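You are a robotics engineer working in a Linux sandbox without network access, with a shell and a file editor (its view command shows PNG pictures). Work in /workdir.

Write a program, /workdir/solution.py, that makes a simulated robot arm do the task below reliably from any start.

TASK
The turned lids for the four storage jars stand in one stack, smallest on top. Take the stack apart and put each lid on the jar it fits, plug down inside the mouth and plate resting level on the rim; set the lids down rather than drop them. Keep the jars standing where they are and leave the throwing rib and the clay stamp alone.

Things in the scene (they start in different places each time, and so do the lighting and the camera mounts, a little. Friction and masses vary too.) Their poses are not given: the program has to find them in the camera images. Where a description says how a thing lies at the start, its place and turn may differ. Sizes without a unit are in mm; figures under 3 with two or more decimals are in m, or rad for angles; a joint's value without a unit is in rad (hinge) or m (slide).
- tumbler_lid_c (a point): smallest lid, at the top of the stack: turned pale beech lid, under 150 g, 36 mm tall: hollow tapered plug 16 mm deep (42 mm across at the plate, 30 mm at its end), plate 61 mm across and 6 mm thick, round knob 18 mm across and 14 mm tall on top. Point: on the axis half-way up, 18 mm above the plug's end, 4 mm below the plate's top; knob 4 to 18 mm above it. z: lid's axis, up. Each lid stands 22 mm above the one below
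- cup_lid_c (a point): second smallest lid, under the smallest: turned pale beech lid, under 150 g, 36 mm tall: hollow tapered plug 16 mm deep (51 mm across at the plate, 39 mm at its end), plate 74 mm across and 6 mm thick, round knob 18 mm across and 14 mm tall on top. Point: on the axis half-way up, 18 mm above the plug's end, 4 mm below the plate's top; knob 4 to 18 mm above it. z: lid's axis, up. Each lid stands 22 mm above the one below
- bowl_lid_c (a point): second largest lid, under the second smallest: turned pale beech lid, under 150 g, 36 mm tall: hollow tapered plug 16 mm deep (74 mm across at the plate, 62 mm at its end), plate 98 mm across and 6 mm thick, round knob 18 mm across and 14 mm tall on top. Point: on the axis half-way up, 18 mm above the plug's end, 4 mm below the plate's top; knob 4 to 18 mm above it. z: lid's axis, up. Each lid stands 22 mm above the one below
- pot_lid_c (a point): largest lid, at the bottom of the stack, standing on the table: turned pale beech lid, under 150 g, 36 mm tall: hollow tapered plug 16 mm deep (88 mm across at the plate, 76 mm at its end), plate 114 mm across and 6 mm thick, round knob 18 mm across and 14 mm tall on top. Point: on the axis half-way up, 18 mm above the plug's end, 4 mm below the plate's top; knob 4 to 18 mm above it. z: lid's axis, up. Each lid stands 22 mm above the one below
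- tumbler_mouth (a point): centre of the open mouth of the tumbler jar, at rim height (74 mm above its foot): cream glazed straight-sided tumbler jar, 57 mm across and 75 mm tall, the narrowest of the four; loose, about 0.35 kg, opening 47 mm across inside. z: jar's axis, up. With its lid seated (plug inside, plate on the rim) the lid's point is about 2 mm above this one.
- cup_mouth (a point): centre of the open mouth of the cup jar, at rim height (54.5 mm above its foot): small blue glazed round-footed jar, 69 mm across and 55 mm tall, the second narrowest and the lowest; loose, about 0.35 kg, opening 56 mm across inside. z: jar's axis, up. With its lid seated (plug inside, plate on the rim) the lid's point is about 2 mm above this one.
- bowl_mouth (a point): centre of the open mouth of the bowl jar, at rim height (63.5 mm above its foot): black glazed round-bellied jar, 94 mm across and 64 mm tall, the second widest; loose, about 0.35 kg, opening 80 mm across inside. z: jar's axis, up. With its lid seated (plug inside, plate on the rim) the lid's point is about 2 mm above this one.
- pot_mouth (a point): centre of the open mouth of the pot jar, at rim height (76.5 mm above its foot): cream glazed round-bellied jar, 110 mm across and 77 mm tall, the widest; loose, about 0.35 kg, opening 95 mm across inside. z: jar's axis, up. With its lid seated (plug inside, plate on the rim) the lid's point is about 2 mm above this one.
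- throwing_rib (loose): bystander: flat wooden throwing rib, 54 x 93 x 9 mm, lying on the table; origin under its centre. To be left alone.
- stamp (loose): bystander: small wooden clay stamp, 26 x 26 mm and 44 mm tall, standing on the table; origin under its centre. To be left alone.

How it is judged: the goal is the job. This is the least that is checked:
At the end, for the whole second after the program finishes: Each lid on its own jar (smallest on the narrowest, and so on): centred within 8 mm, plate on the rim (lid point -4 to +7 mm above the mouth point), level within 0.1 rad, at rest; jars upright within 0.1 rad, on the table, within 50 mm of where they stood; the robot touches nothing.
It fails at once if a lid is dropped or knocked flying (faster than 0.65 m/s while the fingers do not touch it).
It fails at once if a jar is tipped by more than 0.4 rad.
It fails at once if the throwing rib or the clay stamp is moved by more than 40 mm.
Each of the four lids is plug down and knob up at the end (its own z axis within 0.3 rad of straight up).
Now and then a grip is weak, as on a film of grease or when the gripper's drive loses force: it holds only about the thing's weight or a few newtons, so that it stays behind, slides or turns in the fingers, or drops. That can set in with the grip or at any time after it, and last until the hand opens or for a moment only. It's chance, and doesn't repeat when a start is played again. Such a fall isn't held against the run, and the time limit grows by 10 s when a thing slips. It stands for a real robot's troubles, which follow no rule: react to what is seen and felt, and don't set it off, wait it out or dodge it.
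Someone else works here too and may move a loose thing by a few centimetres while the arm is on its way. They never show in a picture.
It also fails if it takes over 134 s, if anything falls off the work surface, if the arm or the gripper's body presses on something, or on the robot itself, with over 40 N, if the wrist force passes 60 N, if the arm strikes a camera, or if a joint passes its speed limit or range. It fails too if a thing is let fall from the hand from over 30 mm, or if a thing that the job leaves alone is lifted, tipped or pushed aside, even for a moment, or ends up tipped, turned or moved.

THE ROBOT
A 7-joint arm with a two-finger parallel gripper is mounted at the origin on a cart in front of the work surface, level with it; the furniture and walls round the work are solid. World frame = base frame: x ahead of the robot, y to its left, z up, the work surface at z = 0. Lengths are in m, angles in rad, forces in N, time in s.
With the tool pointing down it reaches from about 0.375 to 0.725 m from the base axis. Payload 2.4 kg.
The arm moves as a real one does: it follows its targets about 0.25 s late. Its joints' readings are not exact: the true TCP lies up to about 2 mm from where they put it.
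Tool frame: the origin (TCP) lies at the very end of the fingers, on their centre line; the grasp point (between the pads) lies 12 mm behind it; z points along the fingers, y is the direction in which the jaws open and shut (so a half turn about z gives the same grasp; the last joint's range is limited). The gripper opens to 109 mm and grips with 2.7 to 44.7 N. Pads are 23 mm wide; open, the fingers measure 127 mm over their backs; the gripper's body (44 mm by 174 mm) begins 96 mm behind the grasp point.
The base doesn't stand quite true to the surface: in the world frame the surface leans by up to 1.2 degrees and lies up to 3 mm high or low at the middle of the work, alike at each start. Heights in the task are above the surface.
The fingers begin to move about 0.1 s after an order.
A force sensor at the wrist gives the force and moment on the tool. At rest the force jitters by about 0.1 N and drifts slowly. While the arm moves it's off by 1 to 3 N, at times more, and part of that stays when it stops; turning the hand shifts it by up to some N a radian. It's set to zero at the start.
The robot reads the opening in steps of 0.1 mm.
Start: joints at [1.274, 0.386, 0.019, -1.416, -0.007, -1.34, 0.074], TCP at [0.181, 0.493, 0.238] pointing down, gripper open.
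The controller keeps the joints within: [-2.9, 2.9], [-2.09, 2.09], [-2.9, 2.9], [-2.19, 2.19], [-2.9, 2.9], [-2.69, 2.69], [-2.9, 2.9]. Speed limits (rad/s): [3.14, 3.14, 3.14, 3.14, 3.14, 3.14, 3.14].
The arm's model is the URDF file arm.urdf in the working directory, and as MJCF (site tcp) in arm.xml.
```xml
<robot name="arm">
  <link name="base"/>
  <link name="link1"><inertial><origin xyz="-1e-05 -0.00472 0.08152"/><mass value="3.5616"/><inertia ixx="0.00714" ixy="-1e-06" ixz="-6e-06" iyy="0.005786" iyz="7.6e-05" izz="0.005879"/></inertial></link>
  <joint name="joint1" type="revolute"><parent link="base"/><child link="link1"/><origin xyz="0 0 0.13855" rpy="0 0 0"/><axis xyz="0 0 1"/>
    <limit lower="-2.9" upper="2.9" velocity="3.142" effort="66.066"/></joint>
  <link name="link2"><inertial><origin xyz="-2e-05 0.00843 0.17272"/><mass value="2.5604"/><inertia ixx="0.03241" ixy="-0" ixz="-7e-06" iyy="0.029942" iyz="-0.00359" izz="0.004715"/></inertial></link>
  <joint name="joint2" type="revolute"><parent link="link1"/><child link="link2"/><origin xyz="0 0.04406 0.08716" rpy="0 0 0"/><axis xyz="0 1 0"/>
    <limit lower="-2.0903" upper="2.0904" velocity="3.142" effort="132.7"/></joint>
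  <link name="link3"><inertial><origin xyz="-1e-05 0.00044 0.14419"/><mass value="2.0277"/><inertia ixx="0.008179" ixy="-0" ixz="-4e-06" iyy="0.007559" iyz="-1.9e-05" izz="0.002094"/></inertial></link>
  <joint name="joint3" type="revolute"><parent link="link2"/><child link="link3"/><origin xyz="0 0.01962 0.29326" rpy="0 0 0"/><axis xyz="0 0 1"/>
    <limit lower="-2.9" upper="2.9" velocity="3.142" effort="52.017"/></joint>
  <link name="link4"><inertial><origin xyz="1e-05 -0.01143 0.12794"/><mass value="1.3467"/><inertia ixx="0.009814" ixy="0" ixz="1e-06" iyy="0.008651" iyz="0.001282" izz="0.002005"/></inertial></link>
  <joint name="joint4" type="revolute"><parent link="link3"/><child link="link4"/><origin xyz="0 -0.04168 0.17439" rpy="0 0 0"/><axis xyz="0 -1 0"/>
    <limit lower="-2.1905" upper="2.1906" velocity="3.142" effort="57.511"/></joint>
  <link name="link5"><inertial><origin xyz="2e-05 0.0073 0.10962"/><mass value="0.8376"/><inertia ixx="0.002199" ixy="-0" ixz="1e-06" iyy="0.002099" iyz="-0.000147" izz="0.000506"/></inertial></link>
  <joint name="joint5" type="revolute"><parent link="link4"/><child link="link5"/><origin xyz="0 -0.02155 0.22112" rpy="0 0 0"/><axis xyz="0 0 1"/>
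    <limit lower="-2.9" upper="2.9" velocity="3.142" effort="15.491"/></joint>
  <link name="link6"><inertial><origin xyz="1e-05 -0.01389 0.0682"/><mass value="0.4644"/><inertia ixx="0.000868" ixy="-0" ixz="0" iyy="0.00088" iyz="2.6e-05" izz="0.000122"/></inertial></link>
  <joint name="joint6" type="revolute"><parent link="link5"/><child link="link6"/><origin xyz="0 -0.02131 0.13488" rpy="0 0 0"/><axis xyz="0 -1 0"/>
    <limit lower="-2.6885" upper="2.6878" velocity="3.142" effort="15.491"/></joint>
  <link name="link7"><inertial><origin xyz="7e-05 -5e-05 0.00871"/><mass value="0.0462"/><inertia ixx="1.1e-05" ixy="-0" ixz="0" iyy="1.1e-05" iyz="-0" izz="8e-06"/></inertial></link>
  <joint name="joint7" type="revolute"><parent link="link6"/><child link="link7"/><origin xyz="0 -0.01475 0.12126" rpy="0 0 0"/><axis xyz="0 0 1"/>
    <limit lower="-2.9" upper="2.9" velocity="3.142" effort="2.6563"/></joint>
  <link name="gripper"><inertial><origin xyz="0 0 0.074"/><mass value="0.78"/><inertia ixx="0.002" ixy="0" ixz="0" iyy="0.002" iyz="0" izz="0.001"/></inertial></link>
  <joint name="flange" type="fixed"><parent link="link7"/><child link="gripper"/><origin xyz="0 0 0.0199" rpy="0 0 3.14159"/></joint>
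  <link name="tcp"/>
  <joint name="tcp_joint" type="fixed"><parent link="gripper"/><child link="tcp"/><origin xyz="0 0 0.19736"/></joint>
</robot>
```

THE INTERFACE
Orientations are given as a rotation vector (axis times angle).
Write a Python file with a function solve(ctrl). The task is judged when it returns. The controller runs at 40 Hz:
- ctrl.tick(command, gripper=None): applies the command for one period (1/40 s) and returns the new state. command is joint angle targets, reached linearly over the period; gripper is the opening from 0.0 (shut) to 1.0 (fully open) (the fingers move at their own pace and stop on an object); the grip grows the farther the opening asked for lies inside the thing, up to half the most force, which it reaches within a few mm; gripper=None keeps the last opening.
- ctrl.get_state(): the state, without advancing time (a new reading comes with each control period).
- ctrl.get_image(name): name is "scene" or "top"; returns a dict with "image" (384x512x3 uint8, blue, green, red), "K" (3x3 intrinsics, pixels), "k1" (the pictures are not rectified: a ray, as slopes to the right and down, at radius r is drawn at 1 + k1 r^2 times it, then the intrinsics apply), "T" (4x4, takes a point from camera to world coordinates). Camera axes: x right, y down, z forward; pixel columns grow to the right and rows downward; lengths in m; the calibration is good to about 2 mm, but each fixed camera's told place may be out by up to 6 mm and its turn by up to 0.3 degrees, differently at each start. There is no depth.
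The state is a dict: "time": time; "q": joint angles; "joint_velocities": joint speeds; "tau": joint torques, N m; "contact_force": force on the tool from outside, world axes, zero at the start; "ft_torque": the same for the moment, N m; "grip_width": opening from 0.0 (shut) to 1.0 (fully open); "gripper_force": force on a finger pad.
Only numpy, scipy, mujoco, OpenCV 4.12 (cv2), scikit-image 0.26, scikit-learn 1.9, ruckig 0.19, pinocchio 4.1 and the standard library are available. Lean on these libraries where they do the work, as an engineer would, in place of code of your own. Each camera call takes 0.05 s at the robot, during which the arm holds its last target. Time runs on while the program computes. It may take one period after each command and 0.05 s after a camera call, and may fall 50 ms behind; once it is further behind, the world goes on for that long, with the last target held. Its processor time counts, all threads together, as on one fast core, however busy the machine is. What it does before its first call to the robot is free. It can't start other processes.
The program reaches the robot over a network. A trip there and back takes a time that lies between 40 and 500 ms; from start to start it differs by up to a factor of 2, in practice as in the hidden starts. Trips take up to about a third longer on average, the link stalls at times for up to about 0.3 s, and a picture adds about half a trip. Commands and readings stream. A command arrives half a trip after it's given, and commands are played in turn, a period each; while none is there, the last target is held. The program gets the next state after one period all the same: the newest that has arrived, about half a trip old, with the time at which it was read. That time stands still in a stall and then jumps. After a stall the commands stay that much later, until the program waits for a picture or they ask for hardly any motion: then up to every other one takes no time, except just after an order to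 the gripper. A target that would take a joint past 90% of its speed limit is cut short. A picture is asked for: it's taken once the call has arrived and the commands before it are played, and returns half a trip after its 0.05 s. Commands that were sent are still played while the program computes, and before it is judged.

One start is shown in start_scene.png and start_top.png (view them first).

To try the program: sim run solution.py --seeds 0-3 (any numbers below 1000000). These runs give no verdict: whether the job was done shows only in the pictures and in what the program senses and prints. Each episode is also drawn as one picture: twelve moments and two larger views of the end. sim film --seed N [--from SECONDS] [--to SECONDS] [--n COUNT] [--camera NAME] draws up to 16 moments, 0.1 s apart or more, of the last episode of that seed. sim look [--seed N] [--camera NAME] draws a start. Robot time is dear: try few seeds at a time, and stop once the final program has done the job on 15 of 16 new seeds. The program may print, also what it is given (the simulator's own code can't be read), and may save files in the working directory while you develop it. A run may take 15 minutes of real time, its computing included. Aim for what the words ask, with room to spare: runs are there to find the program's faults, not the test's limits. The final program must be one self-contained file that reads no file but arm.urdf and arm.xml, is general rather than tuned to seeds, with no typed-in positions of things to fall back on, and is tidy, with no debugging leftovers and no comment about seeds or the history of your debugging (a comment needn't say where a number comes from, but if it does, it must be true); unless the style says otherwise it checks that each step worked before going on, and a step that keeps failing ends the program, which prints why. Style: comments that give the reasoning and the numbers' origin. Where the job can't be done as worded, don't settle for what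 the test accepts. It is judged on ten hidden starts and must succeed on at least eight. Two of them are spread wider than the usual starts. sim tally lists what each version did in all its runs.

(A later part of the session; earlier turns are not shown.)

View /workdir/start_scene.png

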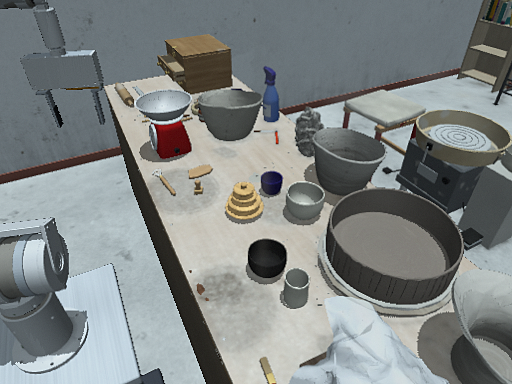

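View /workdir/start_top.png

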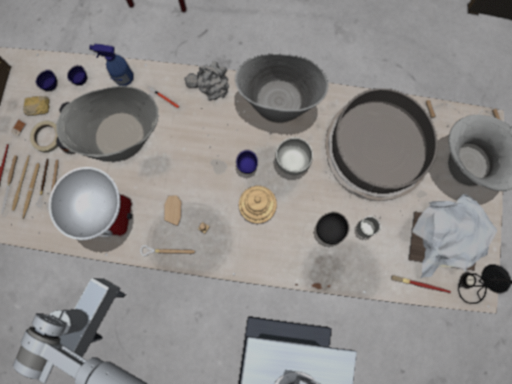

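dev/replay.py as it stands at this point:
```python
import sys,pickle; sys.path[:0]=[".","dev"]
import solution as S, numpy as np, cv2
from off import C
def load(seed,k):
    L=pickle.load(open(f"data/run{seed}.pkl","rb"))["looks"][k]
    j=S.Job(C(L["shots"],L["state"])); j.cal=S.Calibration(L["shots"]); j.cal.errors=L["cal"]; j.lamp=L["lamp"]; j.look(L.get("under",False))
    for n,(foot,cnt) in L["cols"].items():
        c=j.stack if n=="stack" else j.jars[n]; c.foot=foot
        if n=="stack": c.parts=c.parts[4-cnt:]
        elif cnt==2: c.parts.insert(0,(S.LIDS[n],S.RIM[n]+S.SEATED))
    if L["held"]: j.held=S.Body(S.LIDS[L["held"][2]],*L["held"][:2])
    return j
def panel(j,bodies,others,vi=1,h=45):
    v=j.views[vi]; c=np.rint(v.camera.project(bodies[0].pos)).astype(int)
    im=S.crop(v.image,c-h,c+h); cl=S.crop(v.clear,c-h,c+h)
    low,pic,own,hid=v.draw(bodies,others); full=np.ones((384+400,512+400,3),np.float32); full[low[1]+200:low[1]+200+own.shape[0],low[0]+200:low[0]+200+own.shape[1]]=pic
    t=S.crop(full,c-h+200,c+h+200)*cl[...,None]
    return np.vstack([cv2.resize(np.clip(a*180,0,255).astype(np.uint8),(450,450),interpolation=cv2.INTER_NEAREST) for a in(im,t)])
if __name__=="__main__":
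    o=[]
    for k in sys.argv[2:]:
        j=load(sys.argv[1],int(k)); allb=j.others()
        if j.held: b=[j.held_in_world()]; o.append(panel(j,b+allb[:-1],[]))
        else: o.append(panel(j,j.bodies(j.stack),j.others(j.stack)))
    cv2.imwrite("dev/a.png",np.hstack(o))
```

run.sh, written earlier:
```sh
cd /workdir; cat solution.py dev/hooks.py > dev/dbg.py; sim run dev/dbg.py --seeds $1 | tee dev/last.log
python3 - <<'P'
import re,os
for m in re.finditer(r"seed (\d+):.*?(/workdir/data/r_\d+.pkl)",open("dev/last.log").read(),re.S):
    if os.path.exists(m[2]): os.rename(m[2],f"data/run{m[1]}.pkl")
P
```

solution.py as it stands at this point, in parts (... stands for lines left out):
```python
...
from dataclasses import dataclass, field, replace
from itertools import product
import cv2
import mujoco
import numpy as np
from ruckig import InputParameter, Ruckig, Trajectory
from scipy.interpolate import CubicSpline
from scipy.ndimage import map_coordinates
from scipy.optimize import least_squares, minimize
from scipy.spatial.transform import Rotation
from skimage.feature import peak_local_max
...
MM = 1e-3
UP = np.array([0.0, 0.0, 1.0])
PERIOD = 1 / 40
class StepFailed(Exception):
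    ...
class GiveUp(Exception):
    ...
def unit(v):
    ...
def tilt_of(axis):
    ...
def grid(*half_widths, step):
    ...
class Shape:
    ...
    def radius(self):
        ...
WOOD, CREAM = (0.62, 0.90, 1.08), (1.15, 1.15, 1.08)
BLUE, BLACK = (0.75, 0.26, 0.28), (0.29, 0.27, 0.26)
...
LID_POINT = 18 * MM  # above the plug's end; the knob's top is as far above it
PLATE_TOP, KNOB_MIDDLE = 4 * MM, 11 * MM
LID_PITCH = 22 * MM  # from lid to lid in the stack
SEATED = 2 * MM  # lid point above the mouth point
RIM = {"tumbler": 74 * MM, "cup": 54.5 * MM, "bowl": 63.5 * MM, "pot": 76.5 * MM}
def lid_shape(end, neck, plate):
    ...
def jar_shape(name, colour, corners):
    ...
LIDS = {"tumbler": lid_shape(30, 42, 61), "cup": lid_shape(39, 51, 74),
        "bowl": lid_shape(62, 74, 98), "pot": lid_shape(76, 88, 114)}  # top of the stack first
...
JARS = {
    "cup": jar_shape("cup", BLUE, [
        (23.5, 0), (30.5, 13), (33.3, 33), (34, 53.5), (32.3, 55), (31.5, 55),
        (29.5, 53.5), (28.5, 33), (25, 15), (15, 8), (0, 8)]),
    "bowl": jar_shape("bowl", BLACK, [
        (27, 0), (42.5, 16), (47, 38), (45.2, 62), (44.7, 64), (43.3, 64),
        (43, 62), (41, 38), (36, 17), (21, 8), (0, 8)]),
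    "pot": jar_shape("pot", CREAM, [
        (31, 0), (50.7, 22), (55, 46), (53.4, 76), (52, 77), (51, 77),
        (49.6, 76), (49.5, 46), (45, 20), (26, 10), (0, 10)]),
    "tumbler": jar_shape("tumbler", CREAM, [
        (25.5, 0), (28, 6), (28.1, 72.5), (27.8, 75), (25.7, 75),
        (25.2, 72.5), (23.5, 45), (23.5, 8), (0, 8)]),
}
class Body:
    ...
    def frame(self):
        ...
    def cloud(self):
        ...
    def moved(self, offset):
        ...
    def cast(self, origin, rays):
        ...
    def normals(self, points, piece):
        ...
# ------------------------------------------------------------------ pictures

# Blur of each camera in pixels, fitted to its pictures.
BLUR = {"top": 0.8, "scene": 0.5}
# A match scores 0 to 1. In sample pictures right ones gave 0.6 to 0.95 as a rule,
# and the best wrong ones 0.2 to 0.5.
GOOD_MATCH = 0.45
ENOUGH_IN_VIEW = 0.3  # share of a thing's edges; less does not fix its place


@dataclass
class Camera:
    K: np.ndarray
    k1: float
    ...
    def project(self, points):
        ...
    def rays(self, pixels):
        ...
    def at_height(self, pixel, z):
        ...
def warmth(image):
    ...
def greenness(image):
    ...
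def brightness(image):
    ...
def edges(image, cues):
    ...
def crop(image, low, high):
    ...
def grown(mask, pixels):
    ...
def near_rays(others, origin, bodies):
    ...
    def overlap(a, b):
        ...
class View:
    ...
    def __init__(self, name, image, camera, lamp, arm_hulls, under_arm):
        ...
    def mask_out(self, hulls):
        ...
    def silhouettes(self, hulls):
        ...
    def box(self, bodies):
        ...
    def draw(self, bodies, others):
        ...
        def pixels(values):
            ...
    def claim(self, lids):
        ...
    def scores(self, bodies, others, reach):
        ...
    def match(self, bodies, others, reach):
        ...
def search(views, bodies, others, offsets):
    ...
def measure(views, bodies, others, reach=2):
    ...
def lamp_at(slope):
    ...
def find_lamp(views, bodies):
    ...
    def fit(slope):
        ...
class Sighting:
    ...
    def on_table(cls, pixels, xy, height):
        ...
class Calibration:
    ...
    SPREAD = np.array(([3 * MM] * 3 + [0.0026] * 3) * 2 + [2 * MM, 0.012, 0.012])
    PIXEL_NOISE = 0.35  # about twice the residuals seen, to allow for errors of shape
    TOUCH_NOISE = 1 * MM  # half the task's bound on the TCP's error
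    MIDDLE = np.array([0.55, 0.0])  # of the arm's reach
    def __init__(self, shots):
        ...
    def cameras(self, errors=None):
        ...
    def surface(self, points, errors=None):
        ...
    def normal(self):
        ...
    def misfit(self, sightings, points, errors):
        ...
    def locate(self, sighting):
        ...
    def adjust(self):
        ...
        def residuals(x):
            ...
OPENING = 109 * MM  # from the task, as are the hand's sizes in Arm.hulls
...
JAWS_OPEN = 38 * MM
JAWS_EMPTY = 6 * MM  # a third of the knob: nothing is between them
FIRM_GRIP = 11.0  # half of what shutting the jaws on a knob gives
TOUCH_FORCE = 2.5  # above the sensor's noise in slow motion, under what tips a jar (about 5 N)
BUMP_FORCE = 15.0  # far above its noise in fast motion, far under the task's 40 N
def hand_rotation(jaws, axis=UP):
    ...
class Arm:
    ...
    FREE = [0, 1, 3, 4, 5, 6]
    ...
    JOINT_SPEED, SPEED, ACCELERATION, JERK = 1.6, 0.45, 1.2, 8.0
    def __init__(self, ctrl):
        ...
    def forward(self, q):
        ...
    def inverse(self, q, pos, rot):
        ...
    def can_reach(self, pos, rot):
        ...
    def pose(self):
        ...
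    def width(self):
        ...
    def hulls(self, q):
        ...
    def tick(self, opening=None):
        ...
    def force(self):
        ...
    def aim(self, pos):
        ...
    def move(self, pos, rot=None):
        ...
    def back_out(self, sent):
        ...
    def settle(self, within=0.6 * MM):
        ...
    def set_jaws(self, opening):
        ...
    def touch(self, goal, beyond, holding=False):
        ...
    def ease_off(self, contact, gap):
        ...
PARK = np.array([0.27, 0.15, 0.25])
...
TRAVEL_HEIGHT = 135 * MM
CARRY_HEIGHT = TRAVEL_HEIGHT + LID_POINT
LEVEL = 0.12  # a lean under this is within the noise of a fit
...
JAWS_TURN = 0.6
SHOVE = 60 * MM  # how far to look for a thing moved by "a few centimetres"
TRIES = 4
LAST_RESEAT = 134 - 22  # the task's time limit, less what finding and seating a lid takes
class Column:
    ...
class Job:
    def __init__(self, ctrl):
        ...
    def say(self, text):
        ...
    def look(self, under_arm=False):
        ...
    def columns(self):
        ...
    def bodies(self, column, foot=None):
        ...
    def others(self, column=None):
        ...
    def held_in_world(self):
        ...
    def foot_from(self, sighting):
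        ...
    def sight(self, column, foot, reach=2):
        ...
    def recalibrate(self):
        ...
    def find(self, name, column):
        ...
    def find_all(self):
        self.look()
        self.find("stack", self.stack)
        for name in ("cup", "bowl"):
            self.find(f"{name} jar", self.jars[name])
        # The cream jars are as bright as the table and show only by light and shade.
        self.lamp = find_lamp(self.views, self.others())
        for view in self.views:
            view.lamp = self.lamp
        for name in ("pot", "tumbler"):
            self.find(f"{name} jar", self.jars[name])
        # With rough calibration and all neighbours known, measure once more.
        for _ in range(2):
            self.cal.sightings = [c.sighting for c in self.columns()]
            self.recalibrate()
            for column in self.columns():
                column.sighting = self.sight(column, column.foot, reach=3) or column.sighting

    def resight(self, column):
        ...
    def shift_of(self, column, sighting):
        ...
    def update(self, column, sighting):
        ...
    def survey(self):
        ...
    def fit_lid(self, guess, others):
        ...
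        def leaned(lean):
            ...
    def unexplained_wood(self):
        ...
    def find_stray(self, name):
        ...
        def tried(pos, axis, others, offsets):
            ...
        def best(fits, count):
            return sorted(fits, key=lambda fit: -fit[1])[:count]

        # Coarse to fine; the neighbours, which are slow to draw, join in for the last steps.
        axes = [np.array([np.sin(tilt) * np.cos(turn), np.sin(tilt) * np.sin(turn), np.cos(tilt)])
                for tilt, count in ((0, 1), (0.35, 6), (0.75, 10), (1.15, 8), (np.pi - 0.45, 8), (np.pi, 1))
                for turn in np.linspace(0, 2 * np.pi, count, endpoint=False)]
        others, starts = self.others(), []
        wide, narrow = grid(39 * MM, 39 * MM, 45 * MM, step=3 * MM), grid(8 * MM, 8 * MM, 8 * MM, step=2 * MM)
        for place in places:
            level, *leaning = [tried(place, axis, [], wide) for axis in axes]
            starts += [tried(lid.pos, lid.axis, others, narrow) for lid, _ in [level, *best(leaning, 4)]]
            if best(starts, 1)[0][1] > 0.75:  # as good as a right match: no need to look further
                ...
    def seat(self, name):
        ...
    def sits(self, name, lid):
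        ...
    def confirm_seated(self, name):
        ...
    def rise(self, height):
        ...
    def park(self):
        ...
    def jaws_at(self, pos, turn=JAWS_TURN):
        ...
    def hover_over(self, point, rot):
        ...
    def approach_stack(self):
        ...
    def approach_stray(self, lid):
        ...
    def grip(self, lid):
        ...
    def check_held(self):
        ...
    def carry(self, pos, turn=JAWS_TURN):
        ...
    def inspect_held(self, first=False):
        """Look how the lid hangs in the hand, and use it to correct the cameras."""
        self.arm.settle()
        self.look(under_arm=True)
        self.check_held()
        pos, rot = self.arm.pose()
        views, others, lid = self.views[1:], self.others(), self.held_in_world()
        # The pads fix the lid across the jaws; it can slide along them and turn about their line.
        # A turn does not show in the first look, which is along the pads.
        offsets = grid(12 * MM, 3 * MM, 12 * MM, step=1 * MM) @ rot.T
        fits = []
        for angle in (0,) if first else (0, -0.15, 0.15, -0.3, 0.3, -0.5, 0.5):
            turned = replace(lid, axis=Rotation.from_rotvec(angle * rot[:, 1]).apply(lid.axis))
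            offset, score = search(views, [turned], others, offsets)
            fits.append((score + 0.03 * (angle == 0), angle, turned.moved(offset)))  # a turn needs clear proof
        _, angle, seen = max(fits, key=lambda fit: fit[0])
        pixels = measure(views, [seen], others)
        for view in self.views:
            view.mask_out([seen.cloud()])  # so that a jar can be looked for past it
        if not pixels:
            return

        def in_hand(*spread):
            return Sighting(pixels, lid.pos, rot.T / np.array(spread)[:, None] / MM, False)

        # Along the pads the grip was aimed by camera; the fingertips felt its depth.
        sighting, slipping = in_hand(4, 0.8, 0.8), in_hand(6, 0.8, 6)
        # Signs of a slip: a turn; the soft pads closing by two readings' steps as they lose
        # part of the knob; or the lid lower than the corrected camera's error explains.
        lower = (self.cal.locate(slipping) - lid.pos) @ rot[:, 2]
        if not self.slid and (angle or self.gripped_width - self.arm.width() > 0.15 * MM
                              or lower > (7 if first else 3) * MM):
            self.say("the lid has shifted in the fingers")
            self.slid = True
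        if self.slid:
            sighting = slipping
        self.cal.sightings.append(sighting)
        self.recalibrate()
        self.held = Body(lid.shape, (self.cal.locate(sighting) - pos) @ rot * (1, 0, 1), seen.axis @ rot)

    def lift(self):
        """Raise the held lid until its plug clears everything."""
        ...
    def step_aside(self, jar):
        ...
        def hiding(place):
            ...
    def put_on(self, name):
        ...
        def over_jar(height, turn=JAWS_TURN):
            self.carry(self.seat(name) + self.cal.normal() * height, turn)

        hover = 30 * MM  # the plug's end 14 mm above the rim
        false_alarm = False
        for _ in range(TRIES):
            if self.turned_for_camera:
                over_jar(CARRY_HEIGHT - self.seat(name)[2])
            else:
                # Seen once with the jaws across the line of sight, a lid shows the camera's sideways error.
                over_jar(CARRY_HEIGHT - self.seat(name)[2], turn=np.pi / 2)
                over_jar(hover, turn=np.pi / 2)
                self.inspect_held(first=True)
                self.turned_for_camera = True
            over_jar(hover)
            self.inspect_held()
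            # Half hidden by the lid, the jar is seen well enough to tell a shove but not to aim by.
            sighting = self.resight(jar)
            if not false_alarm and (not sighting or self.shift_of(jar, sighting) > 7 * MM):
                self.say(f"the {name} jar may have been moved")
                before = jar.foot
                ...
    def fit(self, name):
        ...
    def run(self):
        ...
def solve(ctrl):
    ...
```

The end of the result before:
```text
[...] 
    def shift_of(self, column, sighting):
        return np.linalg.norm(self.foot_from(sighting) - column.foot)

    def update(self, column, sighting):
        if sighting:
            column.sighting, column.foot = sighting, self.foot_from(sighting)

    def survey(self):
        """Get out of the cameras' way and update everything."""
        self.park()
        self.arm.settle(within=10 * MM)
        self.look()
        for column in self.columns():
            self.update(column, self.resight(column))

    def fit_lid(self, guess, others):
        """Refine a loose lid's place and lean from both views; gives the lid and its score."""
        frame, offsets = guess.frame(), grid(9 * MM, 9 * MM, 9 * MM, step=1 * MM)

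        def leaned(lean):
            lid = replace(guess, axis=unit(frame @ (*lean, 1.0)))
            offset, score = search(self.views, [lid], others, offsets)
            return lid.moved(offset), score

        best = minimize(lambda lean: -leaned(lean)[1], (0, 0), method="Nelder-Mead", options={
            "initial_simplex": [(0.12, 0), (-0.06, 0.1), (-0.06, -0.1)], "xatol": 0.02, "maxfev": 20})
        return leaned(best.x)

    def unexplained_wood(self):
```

```bash
cd /workdir; sed -i 's/and show only by light and shade/and show mostly by light and shade/' solution.py; md5sum solution.py; sim run solution.py --seeds 100-107 | tee dev/final1.log
```

```text
6cff6d939037d881109e516915d60b30  solution.py
seed 100: ran (78.51 s, 9.82 s of it while the program computed)
  peaks (forces smoothed over 0.04 s; joint_speed as a share of its limit): {'wrist_N': 12.55, 'joint_speed': 0.46}
  printed:
      23.1 s  the tumbler lid is on its jar
      41.8 s  the cup lid is on its jar
      58.1 s  the bowl lid is on its jar
      74.7 s  the pot lid is on its jar
      74.7 s  done: all four lids are seated
seed 101: ran (76.69 s, 8.87 s of it while the program computed)
  peaks (forces smoothed over 0.04 s; joint_speed as a share of its limit): {'wrist_N': 12.51, 'joint_speed': 0.46}
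  printed:
      22.5 s  the tumbler lid is on its jar
      39.4 s  the cup lid is on its jar
      56.0 s  the bowl lid is on its jar
      72.8 s  the pot lid is on its jar
      72.8 s  done: all four lids are seated
seed 102: ran (73.69 s, 8.3 s of it while the program computed)
  peaks (forces smoothed over 0.04 s; joint_speed as a share of its limit): {'wrist_N': 10.42, 'joint_speed': 0.46}
  printed:
      21.2 s  the tumbler lid is on its jar
      37.3 s  the cup lid is on its jar
      53.6 s  the bowl lid is on its jar
      69.8 s  the pot lid is on its jar
      69.8 s  done: all four lids are seated
seed 103: ran (81.78 s, 8.73 s of it while the program computed)
  peaks (forces smoothed over 0.04 s; joint_speed as a share of its limit): {'wrist_N': 13.17, 'joint_speed': 0.46}
  printed:
      23.6 s  the tumbler lid is on its jar
      41.7 s  the cup lid is on its jar
      59.2 s  the bowl lid is on its jar
      78.5 s  the pot lid is on its jar
      78.5 s  done: all four lids are seated
seed 104: ran (77.22 s, 9.28 s of it while the program computed)
  peaks (forces smoothed over 0.04 s; joint_speed as a share of its limit): {'wrist_N': 9.08, 'joint_speed': 0.46}
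  printed:
      21.2 s  the tumbler lid is on its jar
      38.0 s  the cup lid is on its jar
      56.0 s  the bowl lid is on its jar
      73.4 s  the pot lid is on its jar
      73.4 s  done: all four lids are seated
seed 105: ran (104.14 s, 11.65 s of it while the program computed)
  peaks (forces smoothed over 0.04 s; joint_speed as a share of its limit): {'wrist_N': 9.72, 'joint_speed': 0.49}
  printed:
      16.0 s  the tumbler jar may have been moved
      22.1 s  the lid has shifted in the fingers
      24.5 s  the tumbler lid did not go in
      36.4 s  the tumbler lid is on its jar
      53.7 s  the cup lid is on its jar
      71.5 s  the bowl lid is on its jar
      79.8 s  pot lid: the lid slipped out of the fingers
      81.7 s  the pot lid lies at [633. 141.  18.] mm, leaning 0.01 rad
     100.8 s  the pot lid is on its jar
     100.8 s  done: all four lids are seated
seed 106: ran (88.88 s, 10.9 s of it while the program computed)
  peaks (forces smoothed over 0.04 s; joint_speed as a share of its limit): {'wrist_N': 9.72, 'joint_speed': 0.46}
  printed:
      24.4 s  the tumbler lid is on its jar
      42.3 s  the cup lid is on its jar
      59.6 s  the bowl lid is on its jar
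      72.4 s  the pot jar may have been moved
      85.0 s  the pot lid is on its jar
      85.0 s  done: all four lids are seated
seed 107: ran (91.67 s, 10.31 s of it while the program computed)
  peaks (forces smoothed over 0.04 s; joint_speed as a share of its limit): {'wrist_N': 9.53, 'joint_speed': 0.46}
  printed:
      22.8 s  the tumbler lid is on its jar
      31.3 s  cup lid: the lid slipped out of the fingers
      33.2 s  the cup lid lies at [623. 128.  63.] mm, leaning 0.08 rad
      52.4 s  the cup lid is on its jar
      70.2 s  the bowl lid is on its jar
      88.4 s  the pot lid is on its jar
      88.4 s  done: all four lids are seated
seed 100 drawn, picture: /workdir/pics/film_56_100.png
seed 101 drawn, picture: /workdir/pics/film_56_101.png
seed 102 drawn, picture: /workdir/pics/film_56_102.png
seed 103 drawn, picture: /workdir/pics/film_56_103.png
seed 104 drawn, picture: /workdir/pics/film_56_104.png
seed 105 drawn, picture: /workdir/pics/film_56_105.png
seed 106 drawn, picture: /workdir/pics/film_56_106.png
seed 107 drawn, picture: /workdir/pics/film_56_107.png
8 run
```

```bash
cd /workdir; sim film --seed 105 --from 12 --to 34 --n 16; python3 - <<'E'
import cv2,numpy as np
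o=[]
for s in range(100,108):
    im=cv2.imread(f"pics/film_56_{s}.png"); o.append(cv2.resize(im[820:1060,740:1060],None,fx=1.5,fy=1.5,interpolation=cv2.INTER_CUBIC))
cv2.imwrite("dev/a.png",np.vstack([np.hstack(o[:4]),np.hstack(o[4:])]))
E
ls pics | grep part
```

View /workdir/dev/a.png

```text
picture: /workdir/pics/part_1_105.png
part_0_3.png
part_1_105.png
```

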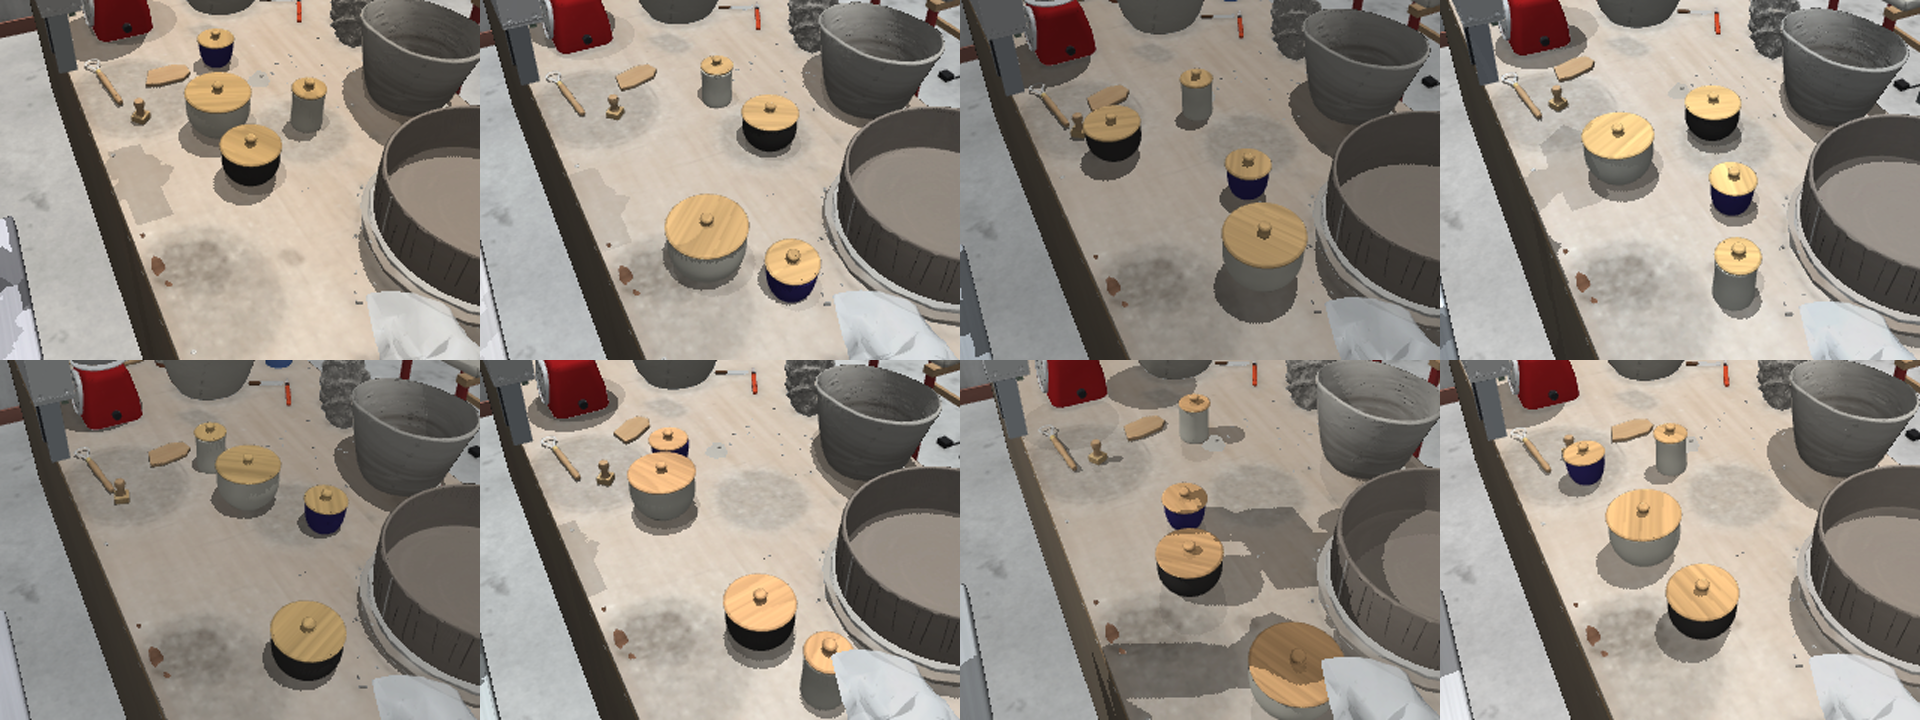

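```bash
cd /workdir; cat >> dev/hooks0.py <<'E'
_srch=search; _sl=[]
def search(v,b,o,off):
    r=_srch(v,b,o,off); _sl.append(round(r[1],2)); return r
_wrap(Job,"inspect_held",lambda j,r,*a,**k:print("         scores",_sl[-1:] if k else _sl[-7:]))
E
cp dev/hooks0.py dev/hooks.py; bash dev/run.sh 105 | head -32; python3 dev/replay.py 105 2 3 4 5
```

View /workdir/dev/a.png

```text
seed 105: ran (97.17 s, 11.18 s of it while the program computed)
  peaks (forces smoothed over 0.04 s; joint_speed as a share of its limit): {'wrist_N': 12.23, 'joint_speed': 0.5}
  printed:
          resight stack U [ 0.9  0.4 -0.1] ['scene']
          10.1 touch pick [ 0.3 -0.3 -0.2] F [ 0.8 -0.8  3.7]
      12.3 s  the grip is weak; taking hold again
          16.3 held [ 0.2 -0.   5.6] ax 0.00 0 plane [-0.4  4.9  1.2]
             scores [0.72]
          18.3 held [-4.2 -0.   5.2] ax 0.00 0 plane [-0.4  6.2 -0.9]
             scores [0.83, 0.78, 0.86, 0.7, 0.86, 0.61, 0.81]
          resight tumbler U None None
      18.3 s  the tumbler jar may have been moved
          21.7 held [-5.2 -0.   5. ] ax -0.00 0 plane [-0.3  6.6 -2.2]
             scores [0.93, 0.88, 0.9, 0.78, 0.84, 0.72, 0.77]
      24.7 s  the lid has shifted in the fingers
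          24.7 held [-5.6 -0.  -4. ] ax -0.48 0 plane [-0.3  6.6 -2.1]
             scores [0.7, 0.67, 0.73, 0.59, 0.73, 0.54, 0.74]
          resight tumbler U [-1.2  1.9 -0.1] ['top']
          27.0 touch held [ 0.1 -0.6 20.3] F [ 0.1 -1.4  3. ]
      27.0 s  the tumbler lid did not go in
          30.4 held [-5.6  0.   4.8] ax -0.00 0 plane [-0.4  6.4 -1.8]
             scores [0.66, 0.7, 0.64, 0.78, 0.69, 0.84, 0.7]
          33.2 held [-4.1  0.   5.2] ax -0.00 0 plane [-0.3  6.4 -1.8]
             scores [0.68, 0.64, 0.7, 0.57, 0.7, 0.53, 0.7]
          resight tumbler U None None
          35.7 touch held [-0.2  0.   2.4] F [ 0.7 -0.8  3.5]
          fit_lid [0. 0. 1.] tilt 0.04 sc 0.75
      39.3 s  the tumbler lid is on its jar
          resight stack U [ 1.  -0.  -0.1] ['scene']
          45.1 touch pick [ 0.2 -0.2  0.4] F [ 0.5 -0.7  3.2]
          50.0 held [-2.7 -0.   6.1] ax 0.00 0 plane [-0.   7.1 -3.1]
             scores [0.86, 0.81, 0.83, 0.74, 0.79, 0.64, 0.72]
```

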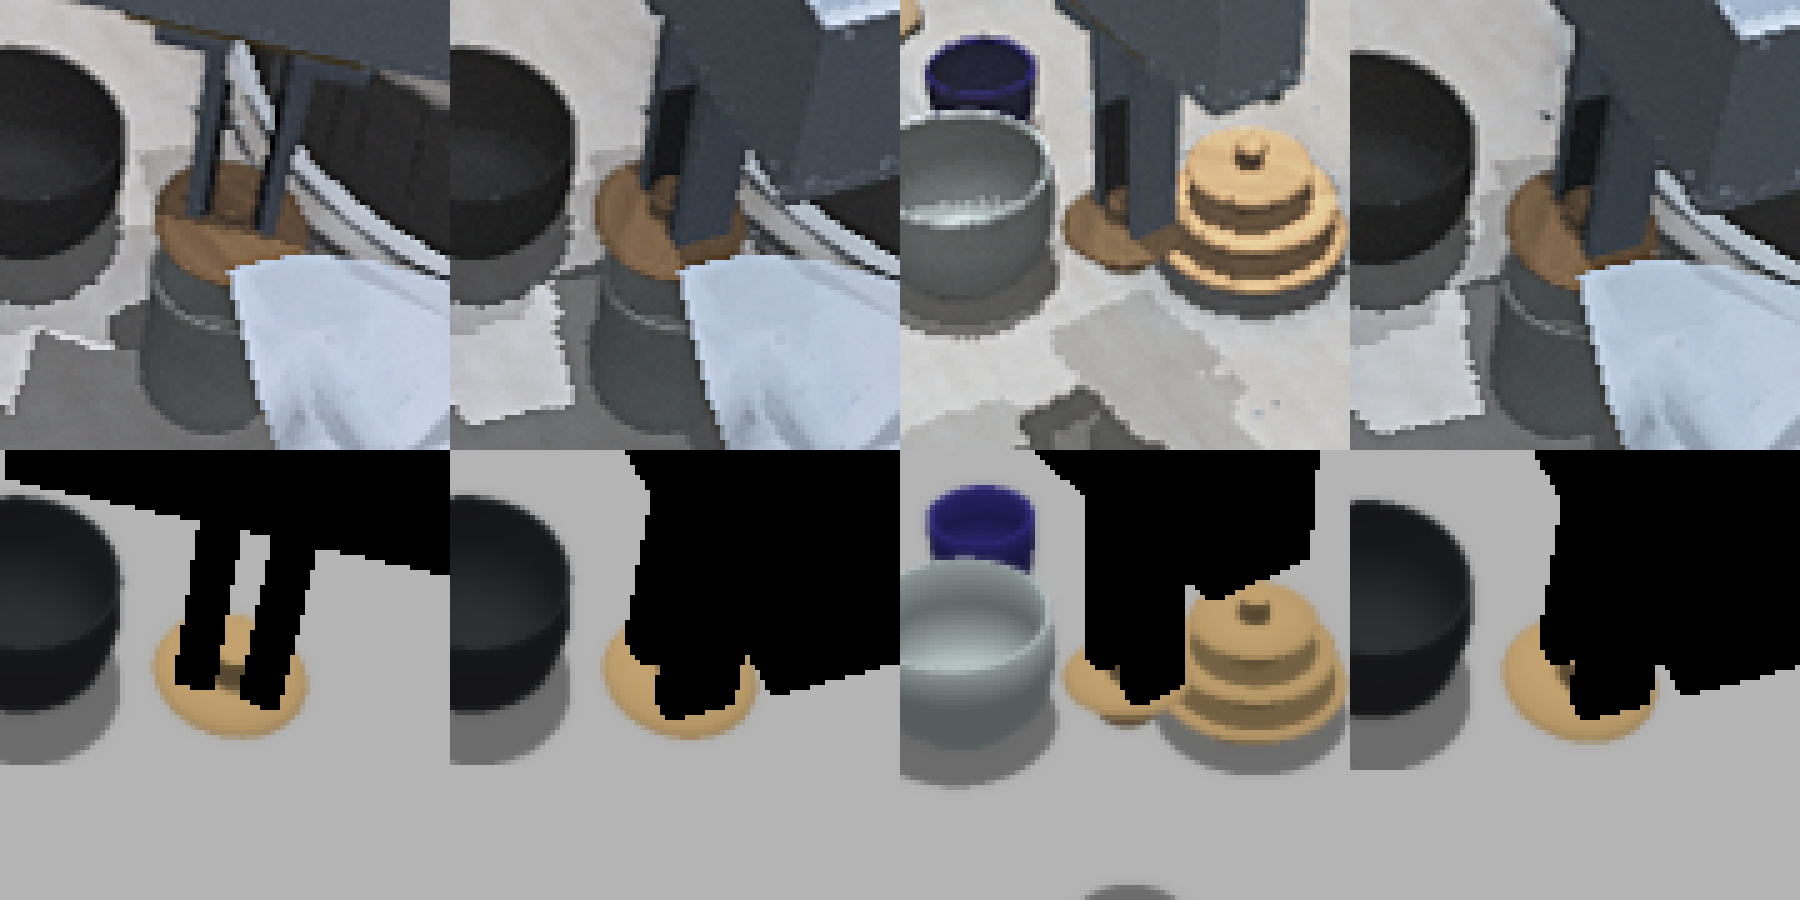

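```bash
cd /workdir; python3 - <<'E'
s=open("solution.py").read()
def rep(a,b):
    global s
    assert s.count(a)==1,(s.count(a),a)
    s=s.replace(a,b)
rep('''        """Look how the lid hangs in the hand, and use it to correct the cameras."""''','''        """Look how the lid hangs in the hand and use it to correct the cameras; says if it showed clearly."""''')
rep('''            fits.append((score + 0.03 * (angle == 0), angle, turned.moved(offset)))  # a turn needs clear proof
        _, angle, seen = max(fits, key=lambda fit: fit[0])
        pixels = measure(views, [seen], others)
        for view in self.views:
            view.mask_out([seen.cloud()])  # so that a jar can be looked for past it
        if not pixels:
            return
''','''            fits.append((score, angle, turned.moved(offset)))
        score, angle, seen = max(fits, key=lambda fit: fit[0] - 0.06 * (fit[1] != 0))  # a turn needs clear proof
        pixels = measure(views, [seen], others) if score > CLEAR_MATCH else {}
        for view in self.views:
            view.mask_out([(seen if pixels else lid).cloud()])  # so that a jar can be looked for past it
        if not pixels:
            return False
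''')
rep('''seen.axis @ rot)

    def lift''','''seen.axis @ rot)
        return True

    def lift''')
rep('''ENOUGH_IN_VIEW =''','''CLEAR_MATCH = 0.75  # a lid in plain view scores more; half behind clutter it scores less and misleads
ENOUGH_IN_VIEW =''')
rep("> 0.75:  # as good as a right match: no need to look further","> CLEAR_MATCH:")
rep('''                self.inspect_held(first=True)
                self.turned_for_camera = True
            over_jar(hover)
            self.inspect_held()
''','''                self.turned_for_camera = self.inspect_held(first=True)
            over_jar(hover)
            lid_seen = self.inspect_held()
''')
rep('''            if not false_alarm and (not sighting or self.shift_of(jar, sighting) > 7 * MM):
                self.say(f"the {name} jar may have been moved")
''','''            if not (false_alarm or lid_seen and sighting and self.shift_of(jar, sighting) < 7 * MM):
                self.say(f"the {name} jar has been moved, or the view is poor; stepping aside to look")
''')
rep('''        # A turn does not show in the first look, which is along the pads.''','''        # A turn does not show in a first look, which is along the pads.''')
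open("solution.py","w").write(s)
E
bash dev/run.sh 105-106 | grep -v "resight stack U\|^    /work\|drawn"
```

```text
seed 105: ran (89.99 s, 10.54 s of it while the program computed)
  peaks (forces smoothed over 0.04 s; joint_speed as a share of its limit): {'wrist_N': 8.47, 'joint_speed': 0.5}
  printed:
          11.4 touch pick [ 0.3 -0.4 -0.7] F [ 0.6 -0.5  7.1]
          16.4 held [-0.1 -0.   5.8] ax 0.00 0 plane [-0.3  5.   1.4]
             scores [0.72]
          18.3 held [-1.1 -0.   5.6] ax 0.00 0 plane [-0.7  5.8 -1.2]
             scores [0.86, 0.8, 0.88, 0.73, 0.87, 0.63, 0.81]
          resight tumbler U None None
      18.3 s  the tumbler jar has been moved, or the view is poor; stepping aside to look
          21.5 held [-1.8 -0.   5.6] ax 0.00 0 plane [-0.7  5.8 -1.5]
             scores [0.92, 0.87, 0.91, 0.78, 0.86, 0.73, 0.78]
          24.5 held [-1.8 -0.   5.6] ax 0.00 0 plane [-0.7  5.8 -1.5]
             scores [0.61]
          26.5 held [-1.8 -0.   5.6] ax 0.00 0 plane [-0.7  5.8 -1.5]
             scores [0.67, 0.62, 0.7, 0.53, 0.69, 0.55, 0.65]
          resight tumbler U [-0.5 -0.7 -0.2] ['top', 'scene']
          29.0 touch held [-0.2 -0.   2.4] F [ 0.3 -1.1  3.1]
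          fit_lid [0. 0. 1.] tilt 0.01 sc 0.75
      32.7 s  the tumbler lid is on its jar
          38.5 touch pick [ 0.3 -0.2  0.7] F [ 0.8 -0.8  3.9]
      43.3 s  the lid has shifted in the fingers
          43.3 held [-3.3  0.  10.4] ax -0.00 0 plane [ 0.5  4.  -4.9]
             scores [0.85]
          46.3 held [-5.  -0.   9.3] ax -0.00 0 plane [ 0.5  4.1 -5. ]
             scores [0.85, 0.81, 0.83, 0.73, 0.79, 0.61, 0.71]
          resight cup U [-1.4 -2.7  0. ] ['scene']
          49.5 touch held [-0.2 -0.1 -0.2] F [ 0.5 -0.6  3.5]
          fit_lid [ 0.  0. -1.] tilt 0.05 sc 0.89
      53.0 s  the cup lid is on its jar
          58.8 touch pick [ 0.1 -0.1  0.5] F [ 0.4 -0.6  3.1]
          63.6 held [-1.2  0.   6.3] ax 0.00 0 plane [ 0.6  4.5 -4.7]
             scores [0.94, 0.82, 0.89, 0.7, 0.77, 0.64, 0.66]
          resight bowl U [ 1.1 -0.6  0.1] ['scene']
          66.4 touch held [ 0.  -0.  -0.3] F [ 1.  -0.7  2.9]
          fit_lid [0. 0. 0.] tilt 0.01 sc 0.87
      70.0 s  the bowl lid is on its jar
          76.2 touch pick [ 0.1 -0.   0.6] F [ 0.6 -0.4  3.2]
          80.8 held [-1.9 -0.   6.4] ax -0.00 0 plane [ 0.5  6.4 -4.5]
             scores [0.9, 0.77, 0.81, 0.62, 0.66, 0.46, 0.53]
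          resight pot U [-0.6  0.1 -0.1] ['scene']
          83.7 touch held [-0. -0. -1.] F [0.8 0.  2.7]
          fit_lid [0. 0. 0.] tilt 0.04 sc 0.85
      86.9 s  the pot lid is on its jar
          fit_lid [0. 0. 0.] tilt 0.03 sc 0.75
          fit_lid [0. 0. 0.] tilt 0.04 sc 0.89
          fit_lid [0. 0. 0.] tilt 0.01 sc 0.87
      86.9 s  done: all four lids are seated
seed 106: ran (88.85 s, 9.88 s of it while the program computed)
  peaks (forces smoothed over 0.04 s; joint_speed as a share of its limit): {'wrist_N': 9.52, 'joint_speed': 0.46}
  printed:
          10.1 touch pick [ 0.4 -0.2  0. ] F [ 0.9 -0.7  3.4]
          14.9 held [-0.9 -0.   6.2] ax 0.00 0 plane [ 0.6 -2.  -2.8]
             scores [0.93]
          17.1 held [-3.2 -0.   6.1] ax 0.00 0 plane [ 0.6 -1.9 -3.8]
             scores [0.96, 0.9, 0.94, 0.82, 0.87, 0.72, 0.77]
          resight tumbler U [0. 3. 0.] ['scene']
          20.2 touch held [-0.1 -0.  -0.1] F [0.4 0.  3.3]
          resight pot  [-1.3 -5.1  0. ] ['top']
          resight tumbler  [-0.2 -2.1  0.1] ['top', 'scene']
          fit_lid [0. 0. 0.] tilt 0.00 sc 0.77
      24.3 s  the tumbler lid is on its jar
          30.1 touch pick [ 0.4 -0.2  0.3] F [ 0.5 -0.5  3.6]
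          35.3 held [-3.6 -0.   6. ] ax -0.00 0 plane [ 0.7 -1.4 -4.4]
             scores [0.89, 0.81, 0.87, 0.73, 0.79, 0.64, 0.69]
          resight cup U [-0.8 -1.6  0. ] ['scene']
          38.9 touch held [ 0.1 -0.1 -1.7] F [0.3 0.3 3.3]
          resight cup  [-1.2 -3.3  0.1] ['top', 'scene']
          resight pot  [-0.1  0.2 -0. ] ['top']
          fit_lid [0. 0. 0.] tilt 0.01 sc 0.74
      42.4 s  the cup lid is on its jar
          48.5 touch pick [ 0.2 -0.1  0.4] F [ 0.4 -0.   3.6]
          54.2 held [-1.8  0.   6.2] ax 0.00 0 plane [ 0.4  5.7 -5.5]
             scores [0.93, 0.78, 0.85, 0.67, 0.7, 0.6, 0.57]
          resight bowl U [ 0.  -0.2 -0. ] ['scene']
          57.2 touch held [ 0.   0.1 -1.1] F [0.4 0.5 3.7]
          resight bowl  [-0.3 -1.5  0.1] ['top', 'scene']
          resight pot  [-0.1 -0.1 -0. ] ['top']
          fit_lid [0. 0. 0.] tilt 0.05 sc 0.72
      60.7 s  the bowl lid is on its jar
          66.8 touch pick [ 0.1 -0.   0.6] F [0.3 0.1 3.8]
          72.9 held [-0.1 -0.   5.6] ax -0.00 0 plane [ 0.4  5.7 -5.5]
             scores [0.74, 0.68, 0.71, 0.55, 0.64, 0.49, 0.55]
          resight pot U [ 4.4  6.7 -0. ] ['scene']
      72.9 s  the pot jar has been moved, or the view is poor; stepping aside to look
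          76.1 held [-1.1  0.   5.7] ax 0.00 0 plane [ 0.2  9.7 -5.5]
             scores [0.91, 0.76, 0.76, 0.67, 0.6, 0.53, 0.52]
          resight pot  None None
          79.0 held [-0.8  0.   5.6] ax 0.00 0 plane [ 0.2  9.7 -5.5]
             scores [0.75, 0.7, 0.72, 0.57, 0.64, 0.51, 0.55]
          resight pot U [4.3 6.9 0. ] ['scene']
          81.8 touch held [-0.  -0.   0.9] F [ 0.5 -0.3  2.7]
          fit_lid [0. 0. 0.] tilt 0.01 sc 0.56
      85.4 s  the pot lid is on its jar
          fit_lid [0. 0. 0.] tilt 0.04 sc 0.78
          fit_lid [0. 0. 0.] tilt 0.02 sc 0.73
          fit_lid [0. 0. 0.] tilt 0.05 sc 0.72
      85.4 s  done: all four lids are seated
2 run
```

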